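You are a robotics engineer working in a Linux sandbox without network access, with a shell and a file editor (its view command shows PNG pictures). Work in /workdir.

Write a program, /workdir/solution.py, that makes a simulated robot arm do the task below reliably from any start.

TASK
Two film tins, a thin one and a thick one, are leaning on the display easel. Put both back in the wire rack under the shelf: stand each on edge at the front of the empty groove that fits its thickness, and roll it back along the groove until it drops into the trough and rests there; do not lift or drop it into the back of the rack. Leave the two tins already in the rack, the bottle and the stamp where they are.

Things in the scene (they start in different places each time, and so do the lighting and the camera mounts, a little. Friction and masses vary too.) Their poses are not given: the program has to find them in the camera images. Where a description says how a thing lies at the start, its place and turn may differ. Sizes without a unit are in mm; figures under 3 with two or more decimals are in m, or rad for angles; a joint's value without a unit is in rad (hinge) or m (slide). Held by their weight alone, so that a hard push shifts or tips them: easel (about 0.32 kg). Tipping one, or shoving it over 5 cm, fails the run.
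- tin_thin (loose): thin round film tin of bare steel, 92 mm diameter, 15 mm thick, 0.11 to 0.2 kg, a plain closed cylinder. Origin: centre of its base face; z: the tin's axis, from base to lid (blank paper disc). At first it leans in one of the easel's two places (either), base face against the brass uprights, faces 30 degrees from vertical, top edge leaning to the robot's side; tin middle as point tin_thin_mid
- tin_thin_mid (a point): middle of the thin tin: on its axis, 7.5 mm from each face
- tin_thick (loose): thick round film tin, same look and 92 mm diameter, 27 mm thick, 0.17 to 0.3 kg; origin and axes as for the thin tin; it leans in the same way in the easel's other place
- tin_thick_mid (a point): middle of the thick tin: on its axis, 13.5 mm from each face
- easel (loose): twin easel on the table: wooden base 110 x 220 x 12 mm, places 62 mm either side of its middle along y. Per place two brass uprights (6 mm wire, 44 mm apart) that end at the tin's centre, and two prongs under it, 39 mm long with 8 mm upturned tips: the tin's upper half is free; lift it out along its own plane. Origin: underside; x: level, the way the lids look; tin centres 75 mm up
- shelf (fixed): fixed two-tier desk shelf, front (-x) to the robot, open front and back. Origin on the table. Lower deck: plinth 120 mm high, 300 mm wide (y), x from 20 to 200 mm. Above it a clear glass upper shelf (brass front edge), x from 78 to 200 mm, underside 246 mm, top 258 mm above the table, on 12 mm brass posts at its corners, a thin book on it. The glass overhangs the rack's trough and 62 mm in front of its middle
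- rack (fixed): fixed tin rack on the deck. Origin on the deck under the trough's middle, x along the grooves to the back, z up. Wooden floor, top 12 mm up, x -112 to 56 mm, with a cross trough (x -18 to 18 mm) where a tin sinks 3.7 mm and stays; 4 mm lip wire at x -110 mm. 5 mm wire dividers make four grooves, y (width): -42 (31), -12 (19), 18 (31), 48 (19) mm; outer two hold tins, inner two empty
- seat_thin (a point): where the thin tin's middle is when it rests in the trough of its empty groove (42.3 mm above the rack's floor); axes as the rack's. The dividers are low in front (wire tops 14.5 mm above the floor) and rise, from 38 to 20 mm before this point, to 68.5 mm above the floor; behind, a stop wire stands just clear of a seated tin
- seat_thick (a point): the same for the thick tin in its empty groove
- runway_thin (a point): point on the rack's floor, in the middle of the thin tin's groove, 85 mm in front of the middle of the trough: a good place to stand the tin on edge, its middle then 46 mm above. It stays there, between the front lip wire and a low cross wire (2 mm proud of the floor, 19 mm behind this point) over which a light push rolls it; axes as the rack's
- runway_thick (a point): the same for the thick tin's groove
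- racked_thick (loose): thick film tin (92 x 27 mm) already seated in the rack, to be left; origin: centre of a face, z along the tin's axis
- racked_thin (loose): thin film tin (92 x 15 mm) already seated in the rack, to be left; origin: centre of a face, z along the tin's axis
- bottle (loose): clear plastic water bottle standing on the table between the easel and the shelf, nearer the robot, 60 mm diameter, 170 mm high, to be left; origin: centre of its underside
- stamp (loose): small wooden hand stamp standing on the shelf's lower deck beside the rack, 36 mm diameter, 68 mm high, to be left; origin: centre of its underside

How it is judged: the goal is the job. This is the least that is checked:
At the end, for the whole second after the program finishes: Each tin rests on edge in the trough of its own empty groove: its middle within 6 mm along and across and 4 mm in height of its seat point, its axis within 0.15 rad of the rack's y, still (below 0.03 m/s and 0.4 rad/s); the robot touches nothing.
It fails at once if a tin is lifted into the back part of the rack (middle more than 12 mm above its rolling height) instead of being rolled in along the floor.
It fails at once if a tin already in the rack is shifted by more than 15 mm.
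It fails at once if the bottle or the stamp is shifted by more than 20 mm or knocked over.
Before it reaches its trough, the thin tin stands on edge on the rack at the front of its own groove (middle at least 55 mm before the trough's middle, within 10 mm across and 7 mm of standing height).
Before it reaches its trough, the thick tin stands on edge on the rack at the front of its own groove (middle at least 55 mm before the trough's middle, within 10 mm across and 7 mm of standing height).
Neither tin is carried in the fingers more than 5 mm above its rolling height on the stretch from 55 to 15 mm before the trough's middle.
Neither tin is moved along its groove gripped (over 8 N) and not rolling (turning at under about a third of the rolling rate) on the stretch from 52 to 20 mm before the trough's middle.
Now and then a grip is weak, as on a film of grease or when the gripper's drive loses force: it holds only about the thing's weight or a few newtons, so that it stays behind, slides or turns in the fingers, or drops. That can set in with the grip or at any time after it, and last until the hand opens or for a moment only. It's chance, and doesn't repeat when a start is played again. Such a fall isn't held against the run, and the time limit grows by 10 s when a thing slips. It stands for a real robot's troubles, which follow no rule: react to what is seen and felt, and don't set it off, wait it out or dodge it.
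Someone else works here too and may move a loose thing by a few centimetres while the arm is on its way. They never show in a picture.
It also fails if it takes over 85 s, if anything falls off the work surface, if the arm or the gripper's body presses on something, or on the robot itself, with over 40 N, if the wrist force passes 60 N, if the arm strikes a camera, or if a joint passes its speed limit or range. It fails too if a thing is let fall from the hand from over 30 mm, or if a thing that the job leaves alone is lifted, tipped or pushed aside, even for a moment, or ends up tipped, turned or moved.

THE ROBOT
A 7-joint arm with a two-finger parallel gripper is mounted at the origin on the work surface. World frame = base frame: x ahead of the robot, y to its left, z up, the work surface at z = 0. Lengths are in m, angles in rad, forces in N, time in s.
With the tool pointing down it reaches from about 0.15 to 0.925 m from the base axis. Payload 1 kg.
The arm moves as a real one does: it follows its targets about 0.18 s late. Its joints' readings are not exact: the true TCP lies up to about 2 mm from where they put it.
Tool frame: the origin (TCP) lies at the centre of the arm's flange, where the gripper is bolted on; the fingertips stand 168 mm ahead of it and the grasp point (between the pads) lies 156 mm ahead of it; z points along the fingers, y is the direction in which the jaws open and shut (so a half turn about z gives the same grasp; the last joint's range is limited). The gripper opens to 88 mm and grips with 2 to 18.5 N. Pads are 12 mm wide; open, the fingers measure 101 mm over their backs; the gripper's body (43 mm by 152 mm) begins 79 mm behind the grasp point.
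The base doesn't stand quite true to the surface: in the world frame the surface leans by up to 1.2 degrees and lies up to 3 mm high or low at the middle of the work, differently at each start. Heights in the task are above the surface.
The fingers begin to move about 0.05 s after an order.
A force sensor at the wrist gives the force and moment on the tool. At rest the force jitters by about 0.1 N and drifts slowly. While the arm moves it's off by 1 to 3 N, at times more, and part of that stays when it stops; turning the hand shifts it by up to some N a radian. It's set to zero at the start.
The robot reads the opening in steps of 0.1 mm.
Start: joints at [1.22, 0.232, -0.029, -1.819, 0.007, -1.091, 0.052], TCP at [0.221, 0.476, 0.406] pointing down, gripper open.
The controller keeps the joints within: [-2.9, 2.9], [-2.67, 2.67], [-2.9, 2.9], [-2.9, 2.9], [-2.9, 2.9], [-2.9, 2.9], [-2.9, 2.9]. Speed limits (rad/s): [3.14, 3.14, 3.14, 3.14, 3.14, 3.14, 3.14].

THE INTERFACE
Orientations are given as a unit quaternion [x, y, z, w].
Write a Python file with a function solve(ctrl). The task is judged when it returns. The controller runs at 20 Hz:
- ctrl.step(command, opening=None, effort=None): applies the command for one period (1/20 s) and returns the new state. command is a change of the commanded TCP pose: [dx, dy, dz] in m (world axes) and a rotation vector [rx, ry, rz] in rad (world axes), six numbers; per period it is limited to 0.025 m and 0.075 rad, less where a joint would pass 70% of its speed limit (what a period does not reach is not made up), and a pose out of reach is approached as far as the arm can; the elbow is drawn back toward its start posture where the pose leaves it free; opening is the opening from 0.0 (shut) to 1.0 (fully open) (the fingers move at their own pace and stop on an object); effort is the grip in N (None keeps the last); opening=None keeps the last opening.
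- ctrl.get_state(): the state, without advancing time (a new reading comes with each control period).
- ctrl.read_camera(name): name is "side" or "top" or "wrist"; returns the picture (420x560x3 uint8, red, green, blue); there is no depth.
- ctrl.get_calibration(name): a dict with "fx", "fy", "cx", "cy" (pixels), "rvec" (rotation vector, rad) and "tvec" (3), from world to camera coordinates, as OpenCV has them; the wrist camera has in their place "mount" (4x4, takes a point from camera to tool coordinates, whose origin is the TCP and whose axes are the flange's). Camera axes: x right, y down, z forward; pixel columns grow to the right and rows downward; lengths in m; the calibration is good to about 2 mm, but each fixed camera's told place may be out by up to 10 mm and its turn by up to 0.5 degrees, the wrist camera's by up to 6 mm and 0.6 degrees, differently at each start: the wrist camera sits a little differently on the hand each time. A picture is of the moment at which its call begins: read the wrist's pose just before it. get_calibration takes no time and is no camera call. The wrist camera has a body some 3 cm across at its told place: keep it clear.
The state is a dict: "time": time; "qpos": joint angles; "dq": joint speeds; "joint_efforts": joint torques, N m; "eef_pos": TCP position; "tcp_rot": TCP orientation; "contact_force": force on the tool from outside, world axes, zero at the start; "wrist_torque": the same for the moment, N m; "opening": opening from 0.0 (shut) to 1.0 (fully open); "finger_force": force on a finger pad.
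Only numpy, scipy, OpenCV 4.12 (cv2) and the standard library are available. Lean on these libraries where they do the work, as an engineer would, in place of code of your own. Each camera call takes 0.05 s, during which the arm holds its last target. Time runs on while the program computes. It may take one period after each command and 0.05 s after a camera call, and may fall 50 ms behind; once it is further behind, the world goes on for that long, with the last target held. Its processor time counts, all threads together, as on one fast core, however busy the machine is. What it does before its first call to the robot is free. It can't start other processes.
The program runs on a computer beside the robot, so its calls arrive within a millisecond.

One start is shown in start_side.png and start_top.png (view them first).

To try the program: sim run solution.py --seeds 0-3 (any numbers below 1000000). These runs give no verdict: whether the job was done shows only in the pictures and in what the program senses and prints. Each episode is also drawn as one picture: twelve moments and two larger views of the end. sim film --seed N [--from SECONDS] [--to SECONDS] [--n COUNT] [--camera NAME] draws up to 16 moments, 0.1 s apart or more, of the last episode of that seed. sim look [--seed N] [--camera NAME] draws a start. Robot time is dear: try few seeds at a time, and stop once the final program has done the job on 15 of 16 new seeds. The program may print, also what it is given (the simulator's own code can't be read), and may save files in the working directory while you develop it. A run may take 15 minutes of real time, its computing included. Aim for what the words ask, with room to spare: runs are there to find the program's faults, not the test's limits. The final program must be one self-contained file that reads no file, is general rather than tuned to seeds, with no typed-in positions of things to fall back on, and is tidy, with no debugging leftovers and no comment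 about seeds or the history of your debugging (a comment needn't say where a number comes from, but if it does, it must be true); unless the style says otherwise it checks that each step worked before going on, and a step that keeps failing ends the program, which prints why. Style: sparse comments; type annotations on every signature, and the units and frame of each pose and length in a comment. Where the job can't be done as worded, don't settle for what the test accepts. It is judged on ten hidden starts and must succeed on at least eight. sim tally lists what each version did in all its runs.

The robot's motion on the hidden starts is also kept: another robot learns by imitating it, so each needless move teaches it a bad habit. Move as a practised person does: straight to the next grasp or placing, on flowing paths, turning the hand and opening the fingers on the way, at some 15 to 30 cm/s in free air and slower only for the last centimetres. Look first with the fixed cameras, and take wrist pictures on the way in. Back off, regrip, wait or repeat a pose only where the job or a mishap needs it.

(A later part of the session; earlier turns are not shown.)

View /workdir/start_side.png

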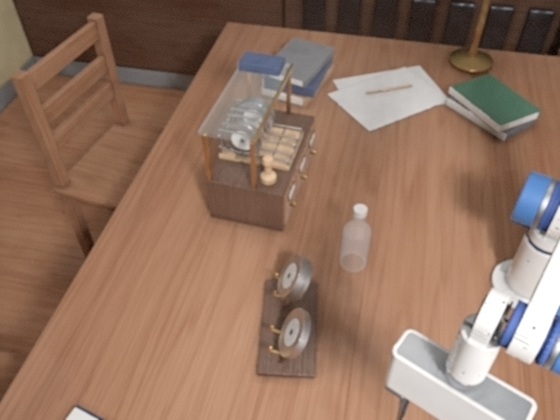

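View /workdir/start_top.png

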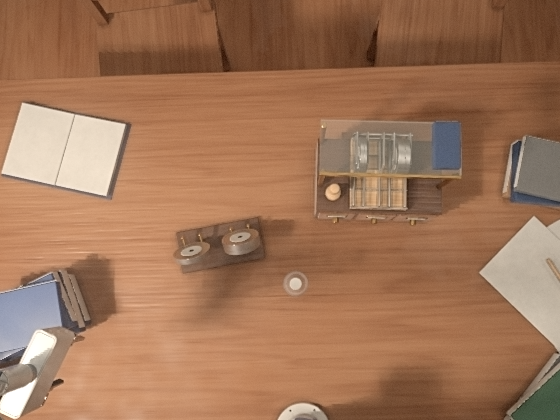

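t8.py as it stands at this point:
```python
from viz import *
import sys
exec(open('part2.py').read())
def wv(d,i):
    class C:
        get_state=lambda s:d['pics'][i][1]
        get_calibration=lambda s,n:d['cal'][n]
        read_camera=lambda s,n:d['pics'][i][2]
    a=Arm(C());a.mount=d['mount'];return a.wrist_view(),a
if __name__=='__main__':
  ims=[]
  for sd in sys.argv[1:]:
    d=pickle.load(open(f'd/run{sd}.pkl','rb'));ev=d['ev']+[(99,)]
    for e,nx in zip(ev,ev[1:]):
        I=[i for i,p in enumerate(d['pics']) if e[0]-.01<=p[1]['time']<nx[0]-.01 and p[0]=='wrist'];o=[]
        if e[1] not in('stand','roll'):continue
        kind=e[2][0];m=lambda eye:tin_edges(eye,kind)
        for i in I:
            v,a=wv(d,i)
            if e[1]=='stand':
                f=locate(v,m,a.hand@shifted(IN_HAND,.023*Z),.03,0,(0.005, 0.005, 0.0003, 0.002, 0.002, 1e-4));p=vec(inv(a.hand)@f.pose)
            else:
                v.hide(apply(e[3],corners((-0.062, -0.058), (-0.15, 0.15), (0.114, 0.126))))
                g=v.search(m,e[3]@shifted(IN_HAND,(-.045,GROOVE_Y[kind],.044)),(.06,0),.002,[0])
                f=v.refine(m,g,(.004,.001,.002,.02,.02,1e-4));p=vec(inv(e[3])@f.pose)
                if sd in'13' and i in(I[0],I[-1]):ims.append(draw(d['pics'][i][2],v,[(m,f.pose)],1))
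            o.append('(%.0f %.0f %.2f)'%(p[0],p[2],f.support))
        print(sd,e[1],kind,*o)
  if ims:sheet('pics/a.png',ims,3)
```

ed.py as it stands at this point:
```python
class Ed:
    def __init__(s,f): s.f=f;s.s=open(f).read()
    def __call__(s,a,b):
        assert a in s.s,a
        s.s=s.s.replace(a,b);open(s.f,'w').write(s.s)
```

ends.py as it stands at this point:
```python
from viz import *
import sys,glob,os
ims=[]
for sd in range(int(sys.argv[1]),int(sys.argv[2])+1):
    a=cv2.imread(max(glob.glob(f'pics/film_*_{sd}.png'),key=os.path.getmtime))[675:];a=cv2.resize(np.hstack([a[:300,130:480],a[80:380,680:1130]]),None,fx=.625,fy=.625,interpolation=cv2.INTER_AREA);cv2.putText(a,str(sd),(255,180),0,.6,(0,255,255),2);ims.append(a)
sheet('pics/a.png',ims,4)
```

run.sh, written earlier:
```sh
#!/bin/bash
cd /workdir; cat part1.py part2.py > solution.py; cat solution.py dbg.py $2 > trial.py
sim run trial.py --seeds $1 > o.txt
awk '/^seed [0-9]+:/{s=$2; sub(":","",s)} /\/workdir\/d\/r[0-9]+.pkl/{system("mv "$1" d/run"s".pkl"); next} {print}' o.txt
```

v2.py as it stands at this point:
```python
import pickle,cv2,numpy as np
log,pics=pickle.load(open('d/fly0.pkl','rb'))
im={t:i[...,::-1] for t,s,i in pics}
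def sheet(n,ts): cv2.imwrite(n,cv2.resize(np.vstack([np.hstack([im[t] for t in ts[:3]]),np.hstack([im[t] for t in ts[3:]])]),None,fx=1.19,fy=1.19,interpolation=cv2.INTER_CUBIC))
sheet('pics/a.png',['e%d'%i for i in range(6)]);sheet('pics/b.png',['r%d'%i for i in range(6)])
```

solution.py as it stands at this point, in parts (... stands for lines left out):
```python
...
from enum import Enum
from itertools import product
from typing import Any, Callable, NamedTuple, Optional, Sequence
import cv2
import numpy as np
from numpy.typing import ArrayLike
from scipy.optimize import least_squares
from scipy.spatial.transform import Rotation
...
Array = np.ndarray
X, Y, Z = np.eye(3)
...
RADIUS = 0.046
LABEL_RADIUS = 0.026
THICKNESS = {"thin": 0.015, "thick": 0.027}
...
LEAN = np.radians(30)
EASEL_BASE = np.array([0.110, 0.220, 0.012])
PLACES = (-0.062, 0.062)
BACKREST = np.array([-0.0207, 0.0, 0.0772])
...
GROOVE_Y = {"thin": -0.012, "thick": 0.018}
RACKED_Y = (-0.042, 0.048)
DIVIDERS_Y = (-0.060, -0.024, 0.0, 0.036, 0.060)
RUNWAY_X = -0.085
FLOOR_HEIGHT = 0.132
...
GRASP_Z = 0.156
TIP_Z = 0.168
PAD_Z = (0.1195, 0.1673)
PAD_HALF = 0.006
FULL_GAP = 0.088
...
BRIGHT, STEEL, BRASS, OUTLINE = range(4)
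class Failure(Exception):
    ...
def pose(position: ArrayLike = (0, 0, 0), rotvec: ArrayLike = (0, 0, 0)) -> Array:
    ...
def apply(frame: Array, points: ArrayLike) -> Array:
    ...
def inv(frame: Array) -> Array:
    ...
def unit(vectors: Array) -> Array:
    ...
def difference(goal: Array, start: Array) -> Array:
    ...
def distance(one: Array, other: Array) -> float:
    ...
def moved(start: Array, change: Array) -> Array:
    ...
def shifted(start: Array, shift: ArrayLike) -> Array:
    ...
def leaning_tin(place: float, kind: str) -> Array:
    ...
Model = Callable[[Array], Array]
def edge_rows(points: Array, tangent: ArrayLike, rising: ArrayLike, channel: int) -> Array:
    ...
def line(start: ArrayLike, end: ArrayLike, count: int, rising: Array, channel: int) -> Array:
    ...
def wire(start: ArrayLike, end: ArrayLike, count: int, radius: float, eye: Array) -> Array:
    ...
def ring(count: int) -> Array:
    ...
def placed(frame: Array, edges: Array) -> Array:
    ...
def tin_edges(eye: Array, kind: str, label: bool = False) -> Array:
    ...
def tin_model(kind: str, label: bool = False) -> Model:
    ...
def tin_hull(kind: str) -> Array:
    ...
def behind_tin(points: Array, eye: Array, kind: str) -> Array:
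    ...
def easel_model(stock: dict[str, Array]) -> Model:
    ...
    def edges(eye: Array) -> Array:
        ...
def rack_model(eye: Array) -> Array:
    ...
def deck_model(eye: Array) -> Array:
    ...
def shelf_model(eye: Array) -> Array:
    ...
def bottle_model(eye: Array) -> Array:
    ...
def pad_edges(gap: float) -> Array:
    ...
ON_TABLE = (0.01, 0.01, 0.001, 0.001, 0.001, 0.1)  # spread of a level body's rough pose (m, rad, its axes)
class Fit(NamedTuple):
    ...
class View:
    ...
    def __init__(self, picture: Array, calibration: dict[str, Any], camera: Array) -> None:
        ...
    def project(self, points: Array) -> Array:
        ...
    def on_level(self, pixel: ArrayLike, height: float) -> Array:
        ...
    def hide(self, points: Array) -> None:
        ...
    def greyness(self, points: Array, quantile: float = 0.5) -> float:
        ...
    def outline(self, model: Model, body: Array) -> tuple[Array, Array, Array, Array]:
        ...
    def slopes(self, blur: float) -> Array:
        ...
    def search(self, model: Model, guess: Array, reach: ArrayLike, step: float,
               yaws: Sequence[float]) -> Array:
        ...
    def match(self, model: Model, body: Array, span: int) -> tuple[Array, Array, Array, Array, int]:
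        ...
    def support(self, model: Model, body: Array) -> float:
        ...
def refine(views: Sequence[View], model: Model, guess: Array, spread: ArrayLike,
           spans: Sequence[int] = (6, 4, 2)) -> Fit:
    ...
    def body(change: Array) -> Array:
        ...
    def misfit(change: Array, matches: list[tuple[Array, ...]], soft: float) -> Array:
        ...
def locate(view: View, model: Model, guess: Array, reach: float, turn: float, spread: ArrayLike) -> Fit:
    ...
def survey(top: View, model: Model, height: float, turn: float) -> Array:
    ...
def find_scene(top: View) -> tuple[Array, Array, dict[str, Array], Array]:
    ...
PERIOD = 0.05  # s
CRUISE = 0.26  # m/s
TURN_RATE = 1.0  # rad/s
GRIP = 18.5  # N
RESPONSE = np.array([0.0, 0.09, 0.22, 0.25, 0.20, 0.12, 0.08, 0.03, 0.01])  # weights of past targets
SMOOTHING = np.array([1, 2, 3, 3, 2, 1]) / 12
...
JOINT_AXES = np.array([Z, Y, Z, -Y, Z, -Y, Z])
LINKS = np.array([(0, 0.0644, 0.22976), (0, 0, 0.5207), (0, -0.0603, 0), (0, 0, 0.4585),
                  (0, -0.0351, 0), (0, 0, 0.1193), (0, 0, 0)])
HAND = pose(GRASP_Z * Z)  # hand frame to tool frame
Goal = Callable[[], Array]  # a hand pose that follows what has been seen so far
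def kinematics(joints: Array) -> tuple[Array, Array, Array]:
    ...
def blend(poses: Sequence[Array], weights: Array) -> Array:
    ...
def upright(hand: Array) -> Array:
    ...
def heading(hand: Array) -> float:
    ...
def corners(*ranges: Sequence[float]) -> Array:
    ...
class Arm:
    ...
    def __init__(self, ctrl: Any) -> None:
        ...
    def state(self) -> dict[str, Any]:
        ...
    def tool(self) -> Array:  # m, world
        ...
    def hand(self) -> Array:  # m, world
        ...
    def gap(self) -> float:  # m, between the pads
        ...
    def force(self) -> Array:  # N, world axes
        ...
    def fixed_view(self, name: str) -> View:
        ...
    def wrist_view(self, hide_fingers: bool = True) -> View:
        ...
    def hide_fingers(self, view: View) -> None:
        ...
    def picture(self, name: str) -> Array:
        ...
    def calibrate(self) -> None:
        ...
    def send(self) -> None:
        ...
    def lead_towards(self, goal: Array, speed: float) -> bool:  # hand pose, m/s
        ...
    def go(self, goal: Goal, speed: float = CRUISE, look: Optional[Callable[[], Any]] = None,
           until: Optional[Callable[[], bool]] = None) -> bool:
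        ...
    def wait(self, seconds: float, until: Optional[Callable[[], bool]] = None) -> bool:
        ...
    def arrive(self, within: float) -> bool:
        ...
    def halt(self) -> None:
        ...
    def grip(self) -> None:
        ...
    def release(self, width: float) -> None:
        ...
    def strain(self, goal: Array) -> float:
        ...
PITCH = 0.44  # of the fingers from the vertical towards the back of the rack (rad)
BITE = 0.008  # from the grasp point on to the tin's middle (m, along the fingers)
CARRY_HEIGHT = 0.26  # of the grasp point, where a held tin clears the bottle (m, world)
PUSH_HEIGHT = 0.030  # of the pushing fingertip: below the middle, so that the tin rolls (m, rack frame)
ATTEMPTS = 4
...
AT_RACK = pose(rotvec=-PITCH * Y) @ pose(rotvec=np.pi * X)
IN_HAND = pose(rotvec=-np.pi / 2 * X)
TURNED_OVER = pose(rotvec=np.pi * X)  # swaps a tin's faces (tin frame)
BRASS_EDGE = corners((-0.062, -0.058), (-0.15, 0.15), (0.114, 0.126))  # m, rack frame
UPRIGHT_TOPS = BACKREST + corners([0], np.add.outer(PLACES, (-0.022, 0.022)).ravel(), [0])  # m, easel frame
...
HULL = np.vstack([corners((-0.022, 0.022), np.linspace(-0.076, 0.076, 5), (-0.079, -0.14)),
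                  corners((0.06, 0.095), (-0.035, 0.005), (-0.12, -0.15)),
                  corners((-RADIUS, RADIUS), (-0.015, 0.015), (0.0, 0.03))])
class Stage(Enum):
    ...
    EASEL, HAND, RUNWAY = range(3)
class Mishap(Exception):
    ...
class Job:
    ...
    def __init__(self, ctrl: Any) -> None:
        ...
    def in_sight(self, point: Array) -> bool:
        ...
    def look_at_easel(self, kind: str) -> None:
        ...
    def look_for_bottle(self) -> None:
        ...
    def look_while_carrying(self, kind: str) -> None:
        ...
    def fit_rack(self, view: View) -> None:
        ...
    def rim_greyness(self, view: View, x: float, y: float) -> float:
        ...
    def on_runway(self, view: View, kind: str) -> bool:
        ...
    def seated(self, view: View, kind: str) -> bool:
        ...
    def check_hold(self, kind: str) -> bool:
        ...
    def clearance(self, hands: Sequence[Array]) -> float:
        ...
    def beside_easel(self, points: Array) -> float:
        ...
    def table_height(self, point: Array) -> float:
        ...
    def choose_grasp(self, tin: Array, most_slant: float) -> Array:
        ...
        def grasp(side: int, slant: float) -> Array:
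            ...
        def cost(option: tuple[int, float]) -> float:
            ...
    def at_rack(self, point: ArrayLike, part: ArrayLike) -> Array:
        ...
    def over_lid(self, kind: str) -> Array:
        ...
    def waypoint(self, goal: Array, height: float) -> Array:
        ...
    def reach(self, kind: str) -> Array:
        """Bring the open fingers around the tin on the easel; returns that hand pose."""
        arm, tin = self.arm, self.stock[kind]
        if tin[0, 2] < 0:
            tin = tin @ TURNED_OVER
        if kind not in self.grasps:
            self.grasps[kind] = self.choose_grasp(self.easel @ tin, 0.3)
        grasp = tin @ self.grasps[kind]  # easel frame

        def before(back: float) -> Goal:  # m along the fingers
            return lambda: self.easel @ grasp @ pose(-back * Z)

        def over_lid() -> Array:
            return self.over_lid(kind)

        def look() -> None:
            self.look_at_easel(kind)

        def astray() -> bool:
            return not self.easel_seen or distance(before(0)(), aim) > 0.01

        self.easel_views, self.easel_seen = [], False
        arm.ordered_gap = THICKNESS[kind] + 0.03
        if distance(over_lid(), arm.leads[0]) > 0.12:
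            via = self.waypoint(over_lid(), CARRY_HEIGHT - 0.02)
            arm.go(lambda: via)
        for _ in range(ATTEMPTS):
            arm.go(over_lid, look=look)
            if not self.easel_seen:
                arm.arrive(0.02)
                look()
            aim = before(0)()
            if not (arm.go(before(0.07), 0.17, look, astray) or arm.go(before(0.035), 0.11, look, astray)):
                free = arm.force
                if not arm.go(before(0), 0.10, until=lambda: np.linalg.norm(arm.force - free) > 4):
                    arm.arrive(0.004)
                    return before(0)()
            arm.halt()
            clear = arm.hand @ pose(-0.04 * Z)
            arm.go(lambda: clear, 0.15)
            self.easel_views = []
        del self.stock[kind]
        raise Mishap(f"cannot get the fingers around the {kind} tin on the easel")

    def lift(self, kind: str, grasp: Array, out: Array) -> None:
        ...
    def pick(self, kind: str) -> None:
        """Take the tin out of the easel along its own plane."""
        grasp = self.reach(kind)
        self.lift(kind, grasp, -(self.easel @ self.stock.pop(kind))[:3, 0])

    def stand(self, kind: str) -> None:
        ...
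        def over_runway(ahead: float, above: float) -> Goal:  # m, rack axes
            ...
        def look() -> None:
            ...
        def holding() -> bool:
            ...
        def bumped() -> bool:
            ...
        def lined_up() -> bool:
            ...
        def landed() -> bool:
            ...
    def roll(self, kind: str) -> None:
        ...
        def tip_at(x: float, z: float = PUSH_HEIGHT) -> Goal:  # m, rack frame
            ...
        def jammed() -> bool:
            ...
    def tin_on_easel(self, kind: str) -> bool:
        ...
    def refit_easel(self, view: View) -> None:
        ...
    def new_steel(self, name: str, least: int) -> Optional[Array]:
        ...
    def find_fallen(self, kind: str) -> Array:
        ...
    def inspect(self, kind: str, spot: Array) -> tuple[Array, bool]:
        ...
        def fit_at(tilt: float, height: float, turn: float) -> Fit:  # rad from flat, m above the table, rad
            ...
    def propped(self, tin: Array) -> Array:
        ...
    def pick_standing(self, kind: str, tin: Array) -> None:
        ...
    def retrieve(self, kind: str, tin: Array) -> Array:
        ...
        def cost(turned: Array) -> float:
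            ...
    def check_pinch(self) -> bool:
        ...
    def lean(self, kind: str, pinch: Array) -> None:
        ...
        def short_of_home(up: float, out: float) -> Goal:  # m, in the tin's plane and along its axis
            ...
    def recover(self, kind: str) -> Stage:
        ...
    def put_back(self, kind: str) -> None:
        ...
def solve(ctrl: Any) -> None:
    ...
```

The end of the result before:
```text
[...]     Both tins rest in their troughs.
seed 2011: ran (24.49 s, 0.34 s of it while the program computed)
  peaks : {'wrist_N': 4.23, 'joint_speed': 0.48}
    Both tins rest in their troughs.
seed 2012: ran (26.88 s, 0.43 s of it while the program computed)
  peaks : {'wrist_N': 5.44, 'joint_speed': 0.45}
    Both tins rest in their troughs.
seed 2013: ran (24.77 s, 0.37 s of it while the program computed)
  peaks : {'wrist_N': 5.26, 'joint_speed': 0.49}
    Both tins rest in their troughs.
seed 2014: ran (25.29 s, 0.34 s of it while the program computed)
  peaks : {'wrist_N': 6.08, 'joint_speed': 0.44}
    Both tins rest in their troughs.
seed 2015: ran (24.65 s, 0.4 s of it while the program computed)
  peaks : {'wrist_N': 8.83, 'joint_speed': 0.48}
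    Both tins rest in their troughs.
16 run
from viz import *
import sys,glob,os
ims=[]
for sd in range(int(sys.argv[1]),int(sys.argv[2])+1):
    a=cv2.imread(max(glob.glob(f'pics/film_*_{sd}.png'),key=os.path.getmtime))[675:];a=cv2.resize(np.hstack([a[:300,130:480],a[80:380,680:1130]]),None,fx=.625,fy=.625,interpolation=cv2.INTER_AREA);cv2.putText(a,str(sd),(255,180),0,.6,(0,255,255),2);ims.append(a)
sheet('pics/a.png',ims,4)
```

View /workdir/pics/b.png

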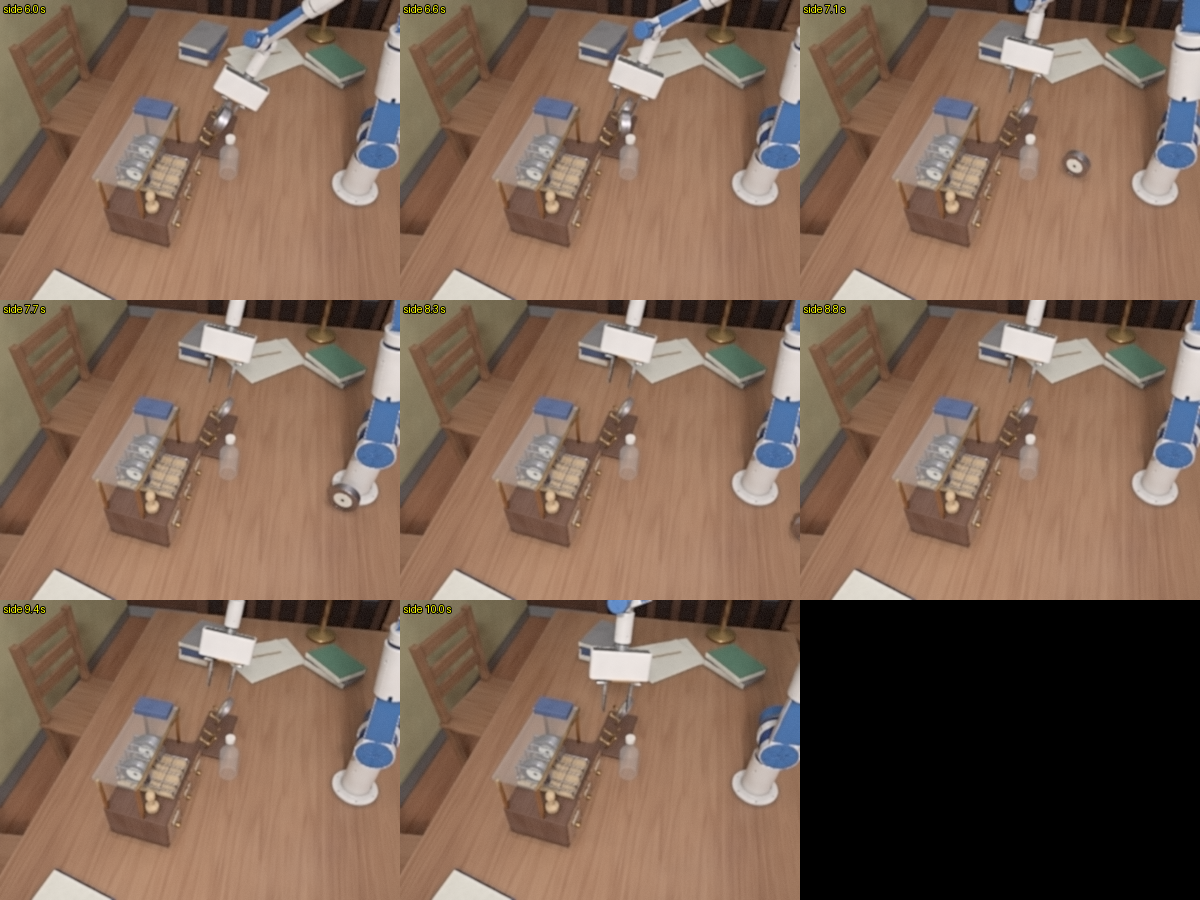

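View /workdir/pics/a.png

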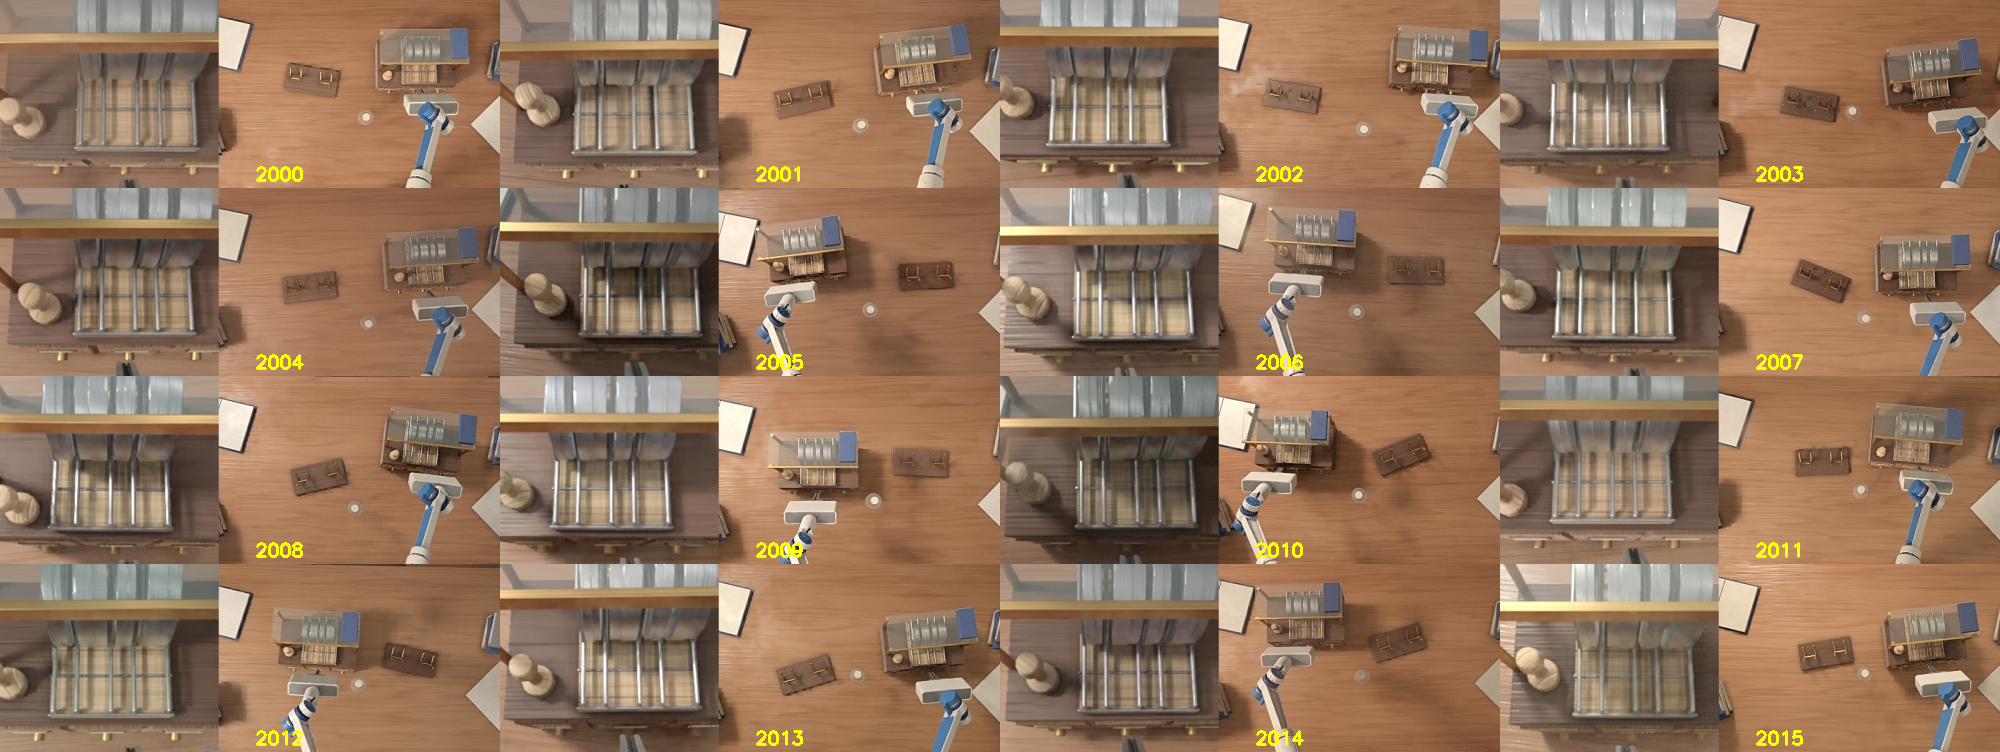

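```bash
cd /workdir && python3 -m pyflakes solution.py; grep -n -i -E 'seed|debug|open\(|pickle|imwrite|print' solution.py; wc -l solution.py; sim tally | tail -8
```

```text
1175:                print(f"Mishap: {mishap}")
1186:        print("Both tins rest in their troughs.")
1188:        print(f"Stopped: {failure}")
1188 solution.py
version 24, trial.py: 1 runs, on seeds 16; peak wrist force 8 N, highest fall 18 mm, largest shift of a thing to be left alone 7 mm
version 25, trial.py: 1 runs, on seeds 1005; peak wrist force 17 N, highest fall 75 mm, largest shift of a thing to be left alone 1 mm
version 26, trial.py: 2 runs, on seeds 17-18; peak wrist force 5 N, highest fall 610 mm, largest shift of a thing to be left alone 3 mm
version 27, trial.py: 1 runs, on seeds 1005; peak wrist force 17 N, highest fall 0 mm, largest shift of a thing to be left alone 2 mm
version 28, trial.py: 3 runs, on seeds 17,19-20; peak wrist force 38 N, highest fall 703 mm, largest shift of a thing to be left alone 6 mm
version 29, trial.py: 3 runs, on seeds 17,20-21; peak wrist force 19 N, highest fall 65 mm, largest shift of a thing to be left alone 6 mm
version 30, trial.py: 4 runs, on seeds 17,21,23-24; peak wrist force 13 N, highest fall 670 mm, largest shift of a thing to be left alone 16 mm
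version 31, solution.py as it stands: 16 runs, on seeds 2000-2015; peak wrist force 9 N, highest fall 0 mm, largest shift of a thing to be left alone 8 mm
```

```bash
cd /workdir && sim tally; sim tally --help; sim film --help; sim film --seed 2000 --from 0 --to 23.9 --n 2 --camera top; python3 -c "
import cv2,glob
for f in glob.glob('pics/part_*_2000.png')+glob.glob('pics/film_*_2000.png'):print(f,cv2.imread(f).shape)"
```

```text
versions 1-19: 109 runs
version 20, trial.py: 1 runs, on seeds 1005; peak wrist force 41 N, highest fall 0 mm, largest shift of a thing to be left alone 1 mm
version 21, trial.py: 1 runs, on seeds 1005; peak wrist force 7 N, highest fall 0 mm, largest shift of a thing to be left alone 2 mm
version 22, trial.py: 1 runs, on seeds 14; peak wrist force 9 N, highest fall 76 mm, largest shift of a thing to be left alone 4 mm
version 23, trial.py: 1 runs, on seeds 15; peak wrist force 6 N, highest fall 0 mm, largest shift of a thing to be left alone 2 mm
version 24, trial.py: 1 runs, on seeds 16; peak wrist force 8 N, highest fall 18 mm, largest shift of a thing to be left alone 7 mm
version 25, trial.py: 1 runs, on seeds 1005; peak wrist force 17 N, highest fall 75 mm, largest shift of a thing to be left alone 1 mm
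version 26, trial.py: 2 runs, on seeds 17-18; peak wrist force 5 N, highest fall 610 mm, largest shift of a thing to be left alone 3 mm
version 27, trial.py: 1 runs, on seeds 1005; peak wrist force 17 N, highest fall 0 mm, largest shift of a thing to be left alone 2 mm
version 28, trial.py: 3 runs, on seeds 17,19-20; peak wrist force 38 N, highest fall 703 mm, largest shift of a thing to be left alone 6 mm
version 29, trial.py: 3 runs, on seeds 17,20-21; peak wrist force 19 N, highest fall 65 mm, largest shift of a thing to be left alone 6 mm
version 30, trial.py: 4 runs, on seeds 17,21,23-24; peak wrist force 13 N, highest fall 670 mm, largest shift of a thing to be left alone 16 mm
version 31, solution.py as it stands: 16 runs, on seeds 2000-2015; peak wrist force 9 N, highest fall 0 mm, largest shift of a thing to be left alone 8 mm
usage: sim tally [-h] [program]

positional arguments:
  program

options:
  -h, --help  show this help message and exit
usage: sim film [-h] [--seed SEED] [--from START] [--to STOP] [--n N]
                [--camera CAMERA]

options:
  -h, --help       show this help message and exit
  --seed SEED
  --from START
  --to STOP
  --n N
  --camera CAMERA
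picture: /workdir/pics/part_6_2000.png
pics/part_6_2000.png (450, 1200, 3)
pics/film_144_2000.png (1125, 1200, 3)
```

```bash
cd /workdir && for s in $(seq 2000 2015); do cp $(sim film --seed $s --from 0 --n 2 --camera top | awk '{print $2}') pics/se_$s.png; done; python3 - <<'E'
import cv2,numpy as np
R=[]
for s in range(2000,2016):
    a=cv2.imread(f'pics/se_{s}.png');g=cv2.cvtColor(a,cv2.COLOR_BGR2GRAY);A,B=g[:,:600],g[:,600:]
    o=np.dstack([A,B,A])[120:330,110:510];o=cv2.resize(cv2.convertScaleAbs(o,alpha=2,beta=-90),None,fx=1.3,fy=1.3,interpolation=cv2.INTER_CUBIC);cv2.putText(o,str(s),(5,20),0,.6,(0,255,255),2);R.append(o)
cv2.imwrite('pics/a.png',np.vstack([np.hstack(R[i:i+4]) for i in range(0,16,4)]))
E
```

View /workdir/pics/a.png

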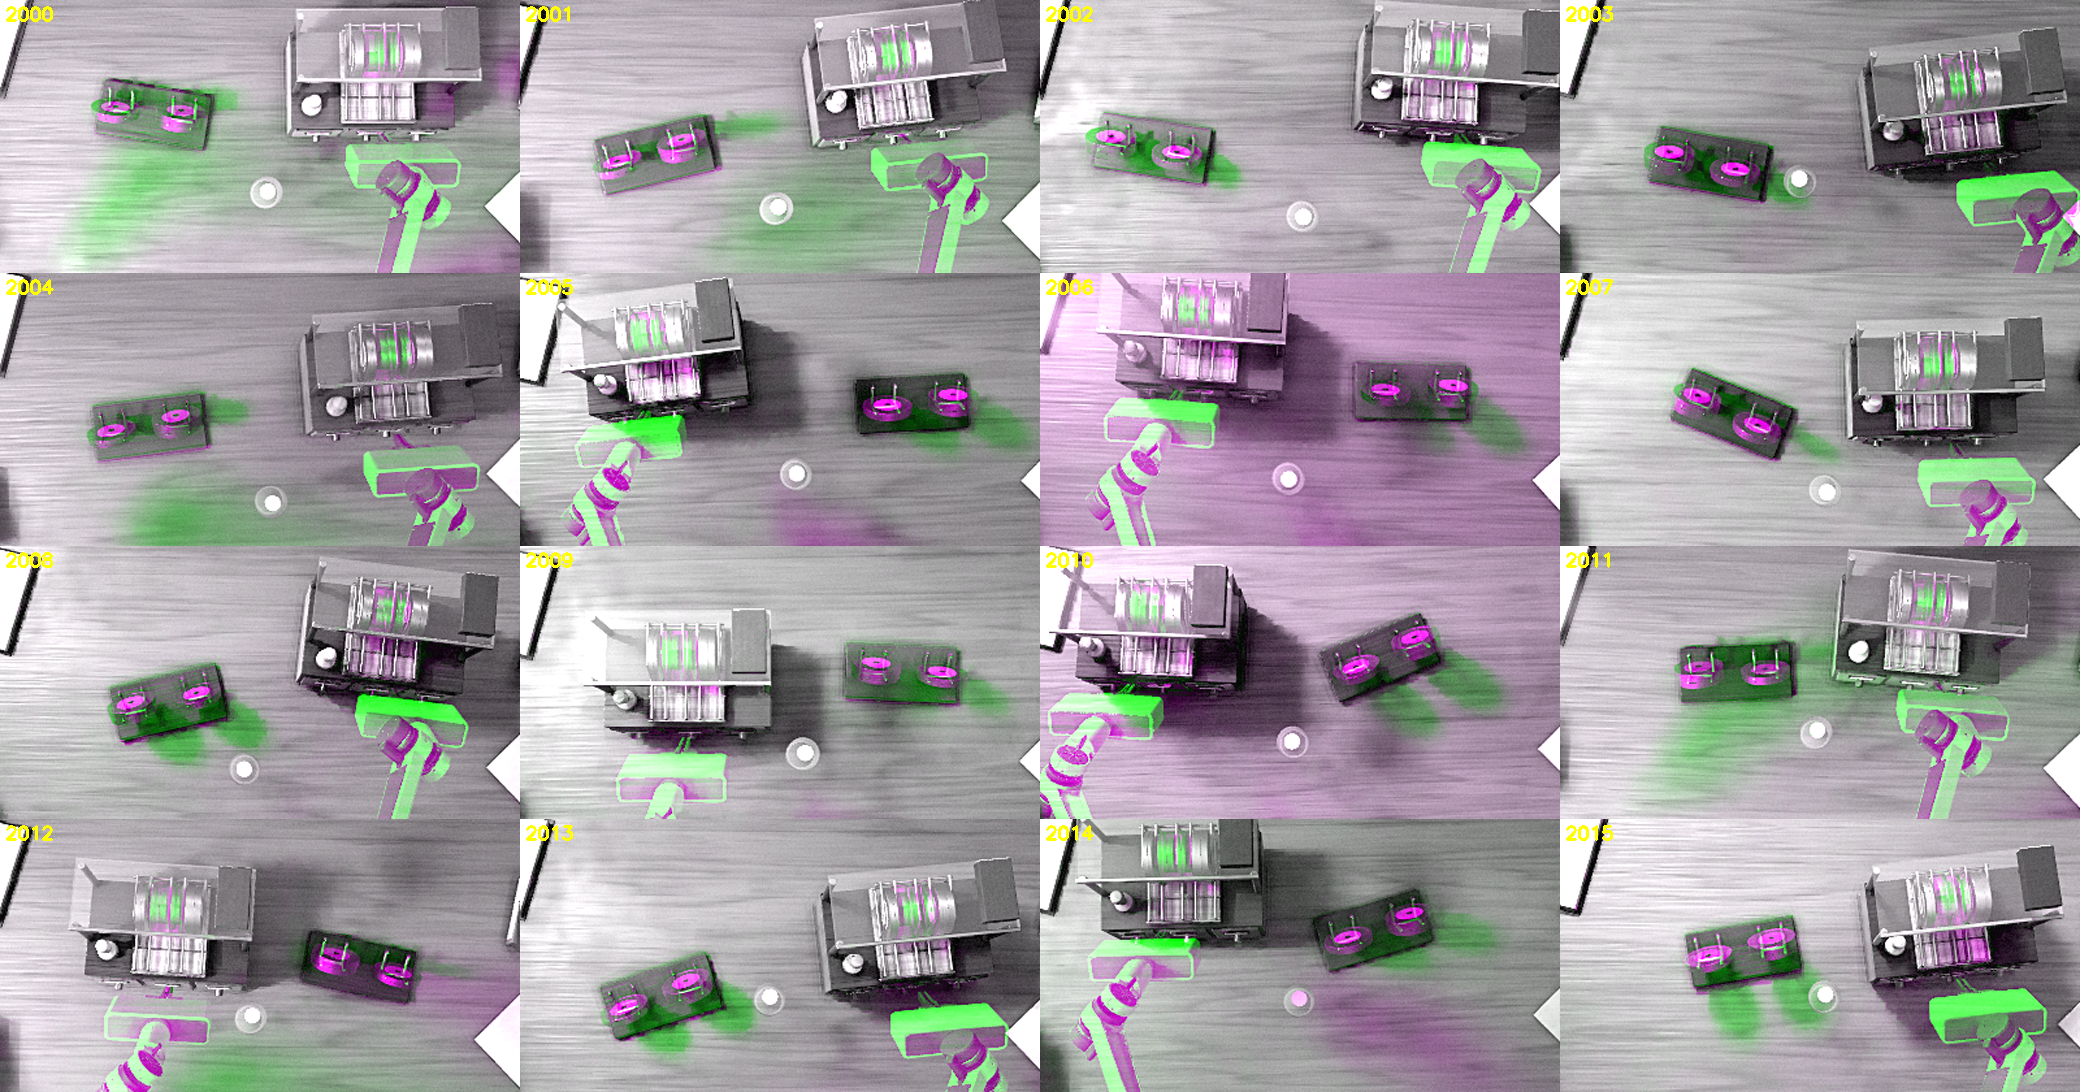

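```bash
cd /workdir && grep -n "ev.append" dbg.py; cat > t21.py <<'E'
from t8 import *
for sd in (25,26,27,28,29,30,16,1005):
    d=pickle.load(open(f'd/run{sd}.pkl','rb'));ev=d['ev']
    S=[s if isinstance(s,dict) else [x for x in s if isinstance(x,dict)][0] for s in d['log']]
    for e,n in zip(ev,ev[1:]):
        if e[1]!='pick':continue
        i=next(i for i,s in enumerate(S) if s['time']>e[0]+1.5 and s['finger_force']>3)
        H=[pose(s['eef_pos'],Rotation.from_quat(s['tcp_rot']).as_rotvec())@HAND for s in S[i-4:i+14]]
        nrm=H[4][:3,1]*np.sign(H[4][0,1]);up=-H[4][:3,2]
        print(sd,e[2][0],'\n  F ',' '.join('%5.1f'%((s['contact_force']-S[i-4]['contact_force'])@nrm) for s in S[i-4:i+14]),'\n  n ',' '.join('%5.1f'%((h-H[4])[:3,3]@nrm*1e3) for h in H),'\n  up',' '.join('%5.1f'%((h-H[4])[:3,3]@up*1e3) for h in H))
E
python3 t21.py
```

```text
20:            J[:]=[self];c.ev.append((round(ctrl.get_state()['time'],2),n,[x for x in a if isinstance(x,(str,float))],self.rack.copy(),self.easel.copy()));return f(self,*a,**k)
25 thin 
  F    0.0  -0.0   0.0  -0.1   0.8   1.1   1.2   1.1   0.5   0.5  -0.3  -0.9  -0.2   0.3  -0.5  -1.9  -1.1  -0.2 
  n   -0.1  -0.1  -0.1  -0.2   0.0   0.1   0.0   0.0  -0.3  -0.7  -0.9  -0.8  -0.2  -0.2   0.3   1.6   4.0  10.6 
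  up   1.3   0.8   0.4   0.0   0.0  -0.0   0.0   0.1   0.7   2.5   5.9  10.7  27.3  35.8  44.0  51.8  59.1  71.6
25 thick 
  F    0.0  -0.2   0.0   0.1   3.2   1.7   1.7   1.7   1.5   0.3   0.1  -0.2  -1.2   0.3  -0.4  -1.0  -1.4  -0.9 
  n    0.0  -0.0  -0.0   0.0   0.0   0.4   0.4   0.4   0.5   0.1  -0.8  -1.2  -1.1  -0.8  -0.3   0.5   2.3   5.2 
  up   1.9   1.0   0.5   0.3   0.0  -0.0  -0.1  -0.0   0.0   0.4   1.9   5.1  10.0  27.7  37.0  45.8  54.2  62.2
26 thick 
  F    0.0  -0.1   0.2   0.1   0.2   0.3   0.4   0.6  -0.2  -0.7  -0.9  -0.3  -1.2  -0.9  -0.3  -0.6  -1.0  -0.6 
  n   -0.0   0.1   0.1   0.1   0.0  -0.0   0.1   0.0  -0.3  -1.0  -1.4  -1.4  -1.4  -0.8  -0.5  -0.9  -0.4   1.4 
  up   1.0   0.6   0.3   0.1   0.0  -0.0  -0.1  -0.0   0.4   1.9   4.8   9.2  15.0  30.1  37.0  43.2  49.1  54.7
26 thin 
  F    0.0   0.0  -0.0  -0.9   0.2  -0.1  -0.1   0.1  -0.2  -0.3  -0.1  -0.8  -0.3  -0.5  -0.5  -0.8  -0.9  -0.2 
  n    0.6   0.6   0.5   0.3   0.0   0.1   0.1   0.0  -0.1  -0.1  -0.1   0.0   0.1   0.7   0.8   1.0   2.4   4.8 
  up   1.2   0.8   0.4   0.1   0.0  -0.0   0.1   0.2   0.9   2.7   6.0  10.4  16.4  32.9  40.6  47.7  54.5  60.9
27 thin 
  F    0.0   0.0   0.1   0.1  -0.0   0.2   0.6   0.9   0.4   0.6  -0.4  -1.1  -0.4  -0.6  -1.1  -0.9  -1.2  -1.6 
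  n   -0.4  -0.2  -0.1   0.0   0.0   0.0  -0.1  -0.0  -0.5  -0.8  -0.8  -0.7  -0.5   0.5   0.4   0.6   2.2   5.3 
  up   1.0   0.6   0.3   0.1   0.0   0.0   0.1   0.2   0.6   2.2   5.4  10.1  16.2  32.8  40.6  48.0  55.5  63.4
27 thick 
  F    0.0  -0.1  -0.2   5.0   0.8   1.4   1.6   1.6   1.9  -0.4  -0.6  -0.3  -0.1  -1.7  -2.3  -1.5  -0.5  -1.2 
  n   -1.1  -1.1  -1.0  -0.4   0.0   0.0  -0.0  -0.1  -0.6  -1.5  -1.6  -1.7  -1.0  -1.1  -1.0   0.3   2.5   8.3 
  up   0.7   0.2   0.0  -0.0   0.0  -0.0   0.0   0.1   0.5   1.9   4.9   9.6  24.6  32.1  39.3  46.4  53.1  64.6
28 thin 
  F    0.0  -0.2   0.1   0.1   0.2   0.2   0.2   0.3   0.7   0.2   0.1  -0.0   0.2  -1.2  -1.3  -1.6  -1.1   0.0 
  n    0.6   0.4   0.2  -0.1   0.0  -0.0  -0.0   0.0   0.0   0.0  -0.0   0.0   0.7   0.6   1.0   2.8   5.7  13.7 
  up   1.2   0.8   0.4   0.0   0.0  -0.0   0.0   0.3   1.1   3.1   6.5  11.6  28.6  37.6  46.1  54.4  62.4  76.4
28 thick 
  F    0.0  -0.4  -0.3  -0.4   0.3   0.9   0.8   0.9  -0.2  -1.1  -1.0  -1.8  -2.0  -2.0  -2.0  -2.4  -2.3  -2.0 
  n   -0.0  -0.1  -0.0  -0.1   0.0  -0.0   0.0  -0.0  -0.2  -1.1  -1.8  -1.7  -1.1  -1.3  -0.7   1.3   4.6  14.1 
  up   1.0   0.5   0.3   0.1   0.0  -0.0   0.0   0.0   0.3   1.7   4.7   9.7  27.4  36.7  45.6  54.3  62.8  78.4
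29 thick 
  F    0.0  -0.1   0.1  -0.1   0.3   0.6   0.7   0.3  -0.1   0.6   0.4  -1.0  -1.3   0.3  -0.5  -1.2  -0.9  -0.4 
  n    0.1   0.1  -0.1  -0.4   0.0   0.0  -0.0  -0.1  -0.4  -0.7  -0.7  -0.7  -0.7  -0.0  -0.1  -0.1   1.2   3.5 
  up   1.2   0.8   0.4   0.0   0.0   0.0   0.0   0.2   0.9   2.8   6.2  10.6  16.4  32.8  40.5  47.4  54.1  60.4
29 thin 
  F    0.0   0.1   0.1   0.2   0.8   0.5   0.6   0.7  -0.1   0.2  -0.7  -1.0  -0.4   0.1  -0.7  -1.5  -0.3  -0.3 
  n    0.4   0.4   0.3   0.2   0.0   0.0   0.0   0.1  -0.2  -0.5  -0.6  -0.5  -0.2   0.5   0.4   0.5   2.2   5.3 
  up   1.2   0.7   0.4   0.0   0.0  -0.1  -0.1   0.1   0.5   2.0   5.2   9.9  15.7  32.6  40.8  48.3  55.8  63.4
30 thin 
  F    0.0  -0.1   0.2  -0.8  -0.3   0.0   0.3  -0.4  -0.4   0.3  -0.5  -0.8  -0.7   0.3  -0.4  -0.9  -0.4  -0.7 
  n   -1.1  -0.7  -0.2  -0.2   0.0   0.2   0.3  -0.0  -0.9  -1.5  -1.5  -1.5  -1.5  -1.0  -0.5  -0.9  -0.7   0.7 
  up   1.2   0.8   0.5   0.2   0.0  -0.1  -0.3  -0.1   0.4   2.1   5.2   9.6  15.2  29.0  35.1  40.7  46.0  51.0
30 thick 
  F    0.0   0.1   0.1  -1.6   0.1  -0.3  -0.2   0.0  -0.8  -1.1  -1.0  -1.7  -0.1   0.0  -1.3  -2.0  -1.6  -1.7 
  n    0.6   0.7   0.5   0.1   0.0   0.0   0.1   0.1  -0.4  -0.9  -1.1  -1.0  -0.4   0.3   0.3   1.1   3.1   9.3 
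  up   1.1   0.7   0.4   0.1   0.0  -0.0   0.0   0.1   0.7   2.3   5.6  10.3  26.4  34.7  42.4  49.5  56.1  67.2
16 thin 
  F    0.0  -0.1   0.0   0.1   4.5   0.2   1.1   1.5   1.1   0.2  -0.2   0.4   0.7  -0.8  -1.4  -1.4  -1.7  -1.1 
  n   -1.1  -0.8  -0.6  -0.4   0.0   0.5   0.5   0.5   0.2  -0.1  -0.1  -0.1  -0.2   0.2   0.4   0.6   1.5   3.5 
  up   1.0   0.4   0.1  -0.0   0.0   0.1   0.1   0.1   0.3   0.7   2.3   5.4  10.4  26.2  34.1  41.4  48.4  54.9
16 thick 
  F    0.0  -0.1  -0.1  -0.1   6.2   1.2   1.3   1.7   3.0   1.0  -0.6  -0.7  -0.2  -0.5  -1.6  -0.2  -0.0  -1.7 
  n   -1.8  -1.6  -1.4  -1.2   0.0   0.7   0.7   0.6   0.7   0.2  -1.1  -2.6  -3.3  -3.3  -2.8  -2.6  -3.0  -2.8 
  up   1.8   1.0   0.5   0.1   0.0  -0.1  -0.1  -0.2  -0.1   0.2   1.4   4.0   8.2  13.7  26.5  31.9  36.9  41.7
1005 thin 
  F    0.0  -0.2   0.1  -0.1   4.1   0.5   0.7   0.8   0.7  -0.1   0.0  -0.8  -0.0  -0.3  -1.1  -0.6  -1.1  -1.2 
  n   -0.2  -0.1  -0.0  -0.1   0.0   0.4   0.5   0.4   0.4  -0.2  -0.8  -0.8  -0.9  -0.8  -0.4  -0.3  -0.5   0.3 
  up   1.4   0.9   0.6   0.3   0.0  -0.0  -0.0   0.0   0.1   0.8   2.6   5.7  10.2  16.2  31.1  37.9  44.3  50.4
1005 thick 
  F    0.0  -0.3  -0.1  -0.3   0.2   0.0  -0.2   0.0  -0.9  -1.0  -0.7  -1.5  -1.6  -1.9  -2.3  -2.7  -1.9  -0.7 
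  n    0.5   0.4   0.2   0.1   0.0  -0.0   0.0  -0.0  -0.3  -0.7  -1.0  -0.8  -0.0   0.2   0.5   2.2   5.2  13.7 
  up   1.0   0.7   0.4   0.1   0.0   0.0   0.0   0.1   0.6   2.3   5.7  10.6  28.0  37.2  45.9  54.1  62.2  76.6
```

```bash
cd /workdir && cp solution.py v31.py && python3 - <<'E'
from ed import Ed
rep=Ed('part2.py')
rep('''        grasp = tin @ self.grasps[kind]  # easel frame

        def before''','''        # Err towards the lid, where the tin has play; the other way it would shove the easel.
        grasp = tin @ shifted(self.grasps[kind], 0.002 * Z)  # easel frame

        def before''')
rep('''"""Take the tin out of the easel along its own plane."""''','''"""Take the tin out of the easel along its own plane, easing it off the uprights."""''')
rep("-(self.easel @ self.stock.pop(kind))[:3, 0])","self.easel[:3, :3] @ unit(0.1 * X - self.stock.pop(kind)[:3, 0]))")
E
./run.sh 16; ./run.sh 27-28; sim tally | tail -2
```

```text
seed 16: ran (25.38 s, 0.43 s of it while the program computed)
  peaks : {'wrist_N': 4.51, 'joint_speed': 0.48}
     release [-86.1 -12.5  46.7] held [0. 0. 8.] dF [-1.1  1.3  6.2]
     release [-86.   18.2  48.3] held [0. 0. 8.] dF [-0.8  0.4  4.8]
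    Both tins rest in their troughs.
    [(0.53, 'pick', ['thin']), (4.42, 'stand', ['thin']), (8.78, 'roll', ['thin']), (11.68, 'pick', ['thick']), (16.62, 'stand', ['thick']), (20.57, 'roll', ['thick'])]
1 run
seed 27: ran (23.6 s, 0.45 s of it while the program computed)
  peaks : {'wrist_N': 4.43, 'joint_speed': 0.47}
     release [-85.5 -11.9  49.5] held [0. 0. 8.] dF [-0.7  0.6  4.7]
     release [-85.5  17.6  49.7] held [0. 0. 8.] dF [-0.5  0.1  4.4]
    Both tins rest in their troughs.
    [(0.55, 'pick', ['thin']), (4.45, 'stand', ['thin']), (8.15, 'roll', ['thin']), (11.05, 'pick', ['thick']), (15.3, 'stand', ['thick']), (18.8, 'roll', ['thick'])]
seed 28: ran (26.39 s, 0.39 s of it while the program computed)
  peaks : {'wrist_N': 4.65, 'joint_speed': 0.45}
     release [-85.8 -11.3  46.6] held [0. 0. 8.] dF [-1.6 -0.4  5. ]
     release [-86.1  18.   47.6] held [0. 0. 8.] dF [-1.3 -0.8  5.1]
    Both tins rest in their troughs.
    [(0.54, 'pick', ['thin']), (5.94, 'stand', ['thin']), (9.59, 'roll', ['thin']), (12.49, 'pick', ['thick']), (17.54, 'stand', ['thick']), (21.64, 'roll', ['thick'])]
2 run
version 32, trial.py: 3 runs, on seeds 16,27-28; peak wrist force 5 N, highest fall 0 mm, largest shift of a thing to be left alone 1 mm
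The program as it stands hasn't run.
```

```bash
cd /workdir && cat part1.py part2.py > solution.py; python3 -m pyflakes solution.py; sim run solution.py --seeds 3000-3015 | grep -v -E 'drawn|printed' | sed 's/(forces.*limit)//'; python3 ends.py 3000 3015; sim tally | tail -1
```

View /workdir/pics/a.png

```text
seed 3000: ran (24.72 s, 0.37 s of it while the program computed)
  peaks : {'wrist_N': 4.76, 'joint_speed': 0.46}
    Both tins rest in their troughs.
seed 3001: ran (24.02 s, 0.42 s of it while the program computed)
  peaks : {'wrist_N': 4.17, 'joint_speed': 0.45}
    Both tins rest in their troughs.
seed 3002: ran (23.86 s, 0.36 s of it while the program computed)
  peaks : {'wrist_N': 3.91, 'joint_speed': 0.46}
    Both tins rest in their troughs.
seed 3003: ran (26.32 s, 0.38 s of it while the program computed)
  peaks : {'wrist_N': 3.63, 'joint_speed': 0.44}
    Both tins rest in their troughs.
seed 3004: ran (26.4 s, 0.45 s of it while the program computed)
  peaks : {'wrist_N': 4.86, 'joint_speed': 0.46}
    Both tins rest in their troughs.
seed 3005: ran (23.48 s, 0.43 s of it while the program computed)
  peaks : {'wrist_N': 3.47, 'joint_speed': 0.46}
    Both tins rest in their troughs.
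seed 3006: ran (24.38 s, 0.38 s of it while the program computed)
  peaks : {'wrist_N': 4.49, 'joint_speed': 0.47}
    Both tins rest in their troughs.
seed 3007: ran (23.26 s, 0.36 s of it while the program computed)
  peaks : {'wrist_N': 4.04, 'joint_speed': 0.45}
    Both tins rest in their troughs.
seed 3008: ran (26.67 s, 0.38 s of it while the program computed)
  peaks : {'wrist_N': 5.61, 'joint_speed': 0.46}
    Both tins rest in their troughs.
seed 3009: ran (25.48 s, 0.43 s of it while the program computed)
  peaks : {'wrist_N': 5.19, 'joint_speed': 0.48}
    Both tins rest in their troughs.
seed 3010: ran (24.83 s, 0.38 s of it while the program computed)
  peaks : {'wrist_N': 2.94, 'joint_speed': 0.48}
    Both tins rest in their troughs.
seed 3011: ran (26.35 s, 0.4 s of it while the program computed)
  peaks : {'wrist_N': 4.58, 'joint_speed': 0.47}
    Both tins rest in their troughs.
seed 3012: ran (24.17 s, 0.33 s of it while the program computed)
  peaks : {'wrist_N': 3.45, 'joint_speed': 0.46}
    Both tins rest in their troughs.
seed 3013: ran (24.21 s, 0.36 s of it while the program computed)
  peaks : {'wrist_N': 5.69, 'joint_speed': 0.45}
    Both tins rest in their troughs.
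seed 3014: ran (24.1 s, 0.35 s of it while the program computed)
  peaks : {'wrist_N': 3.44, 'joint_speed': 0.48}
    Both tins rest in their troughs.
seed 3015: ran (24.0 s, 0.35 s of it while the program computed)
  peaks : {'wrist_N': 3.02, 'joint_speed': 0.45}
    Both tins rest in their troughs.
16 run
version 33, solution.py as it stands: 16 runs, on seeds 3000-3015; peak wrist force 6 N, highest fall 0 mm, largest shift of a thing to be left alone 2 mm
```

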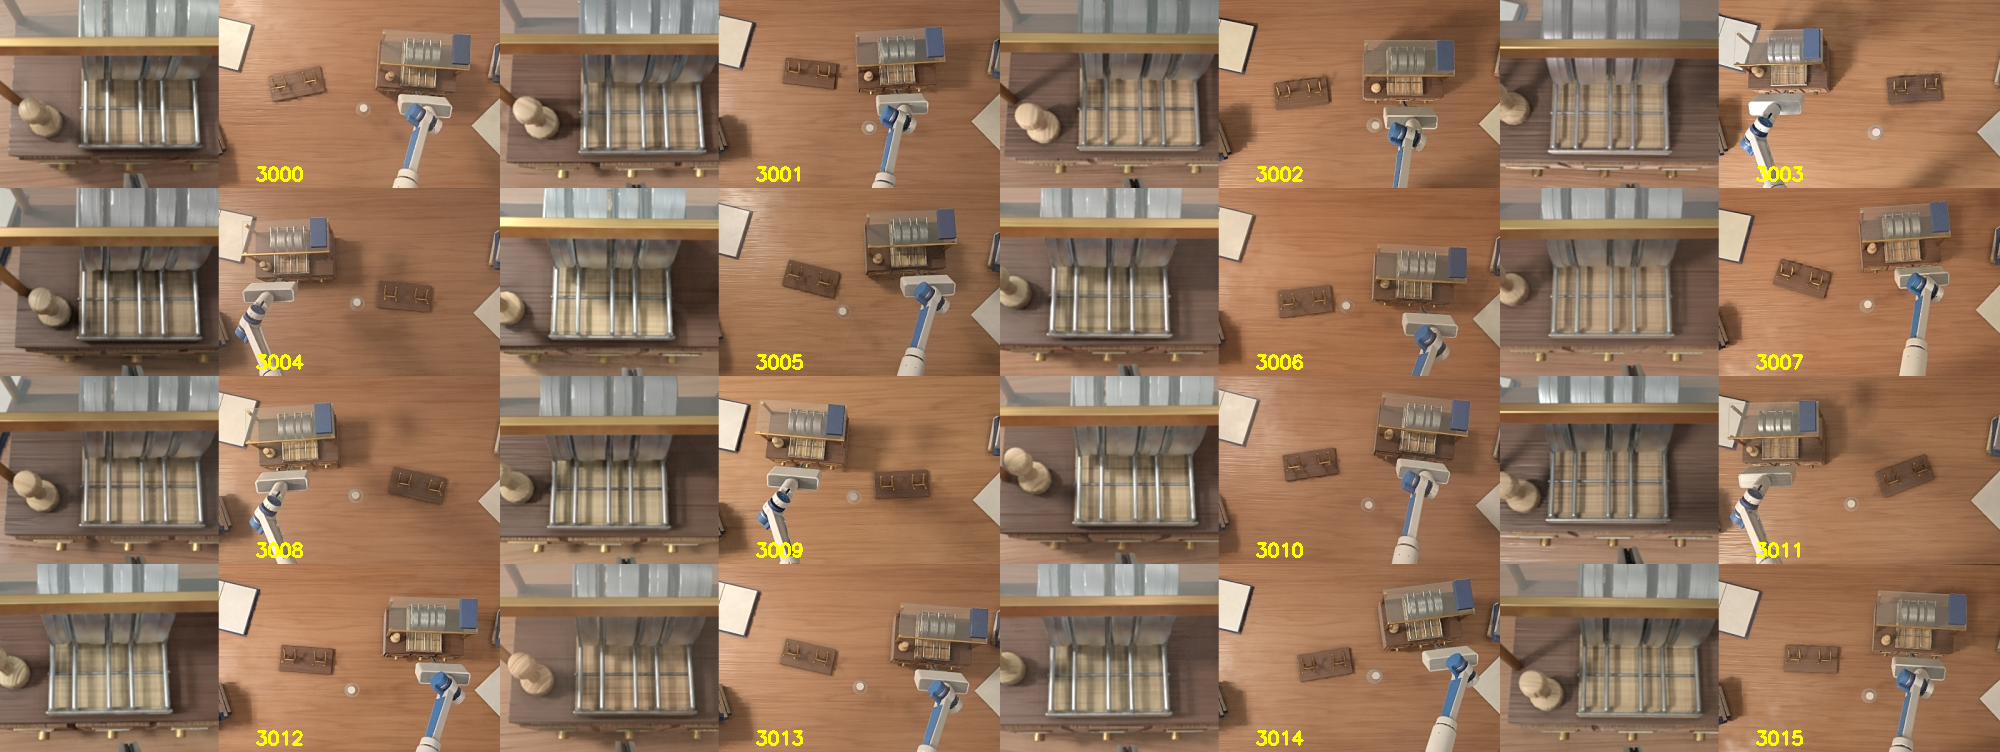

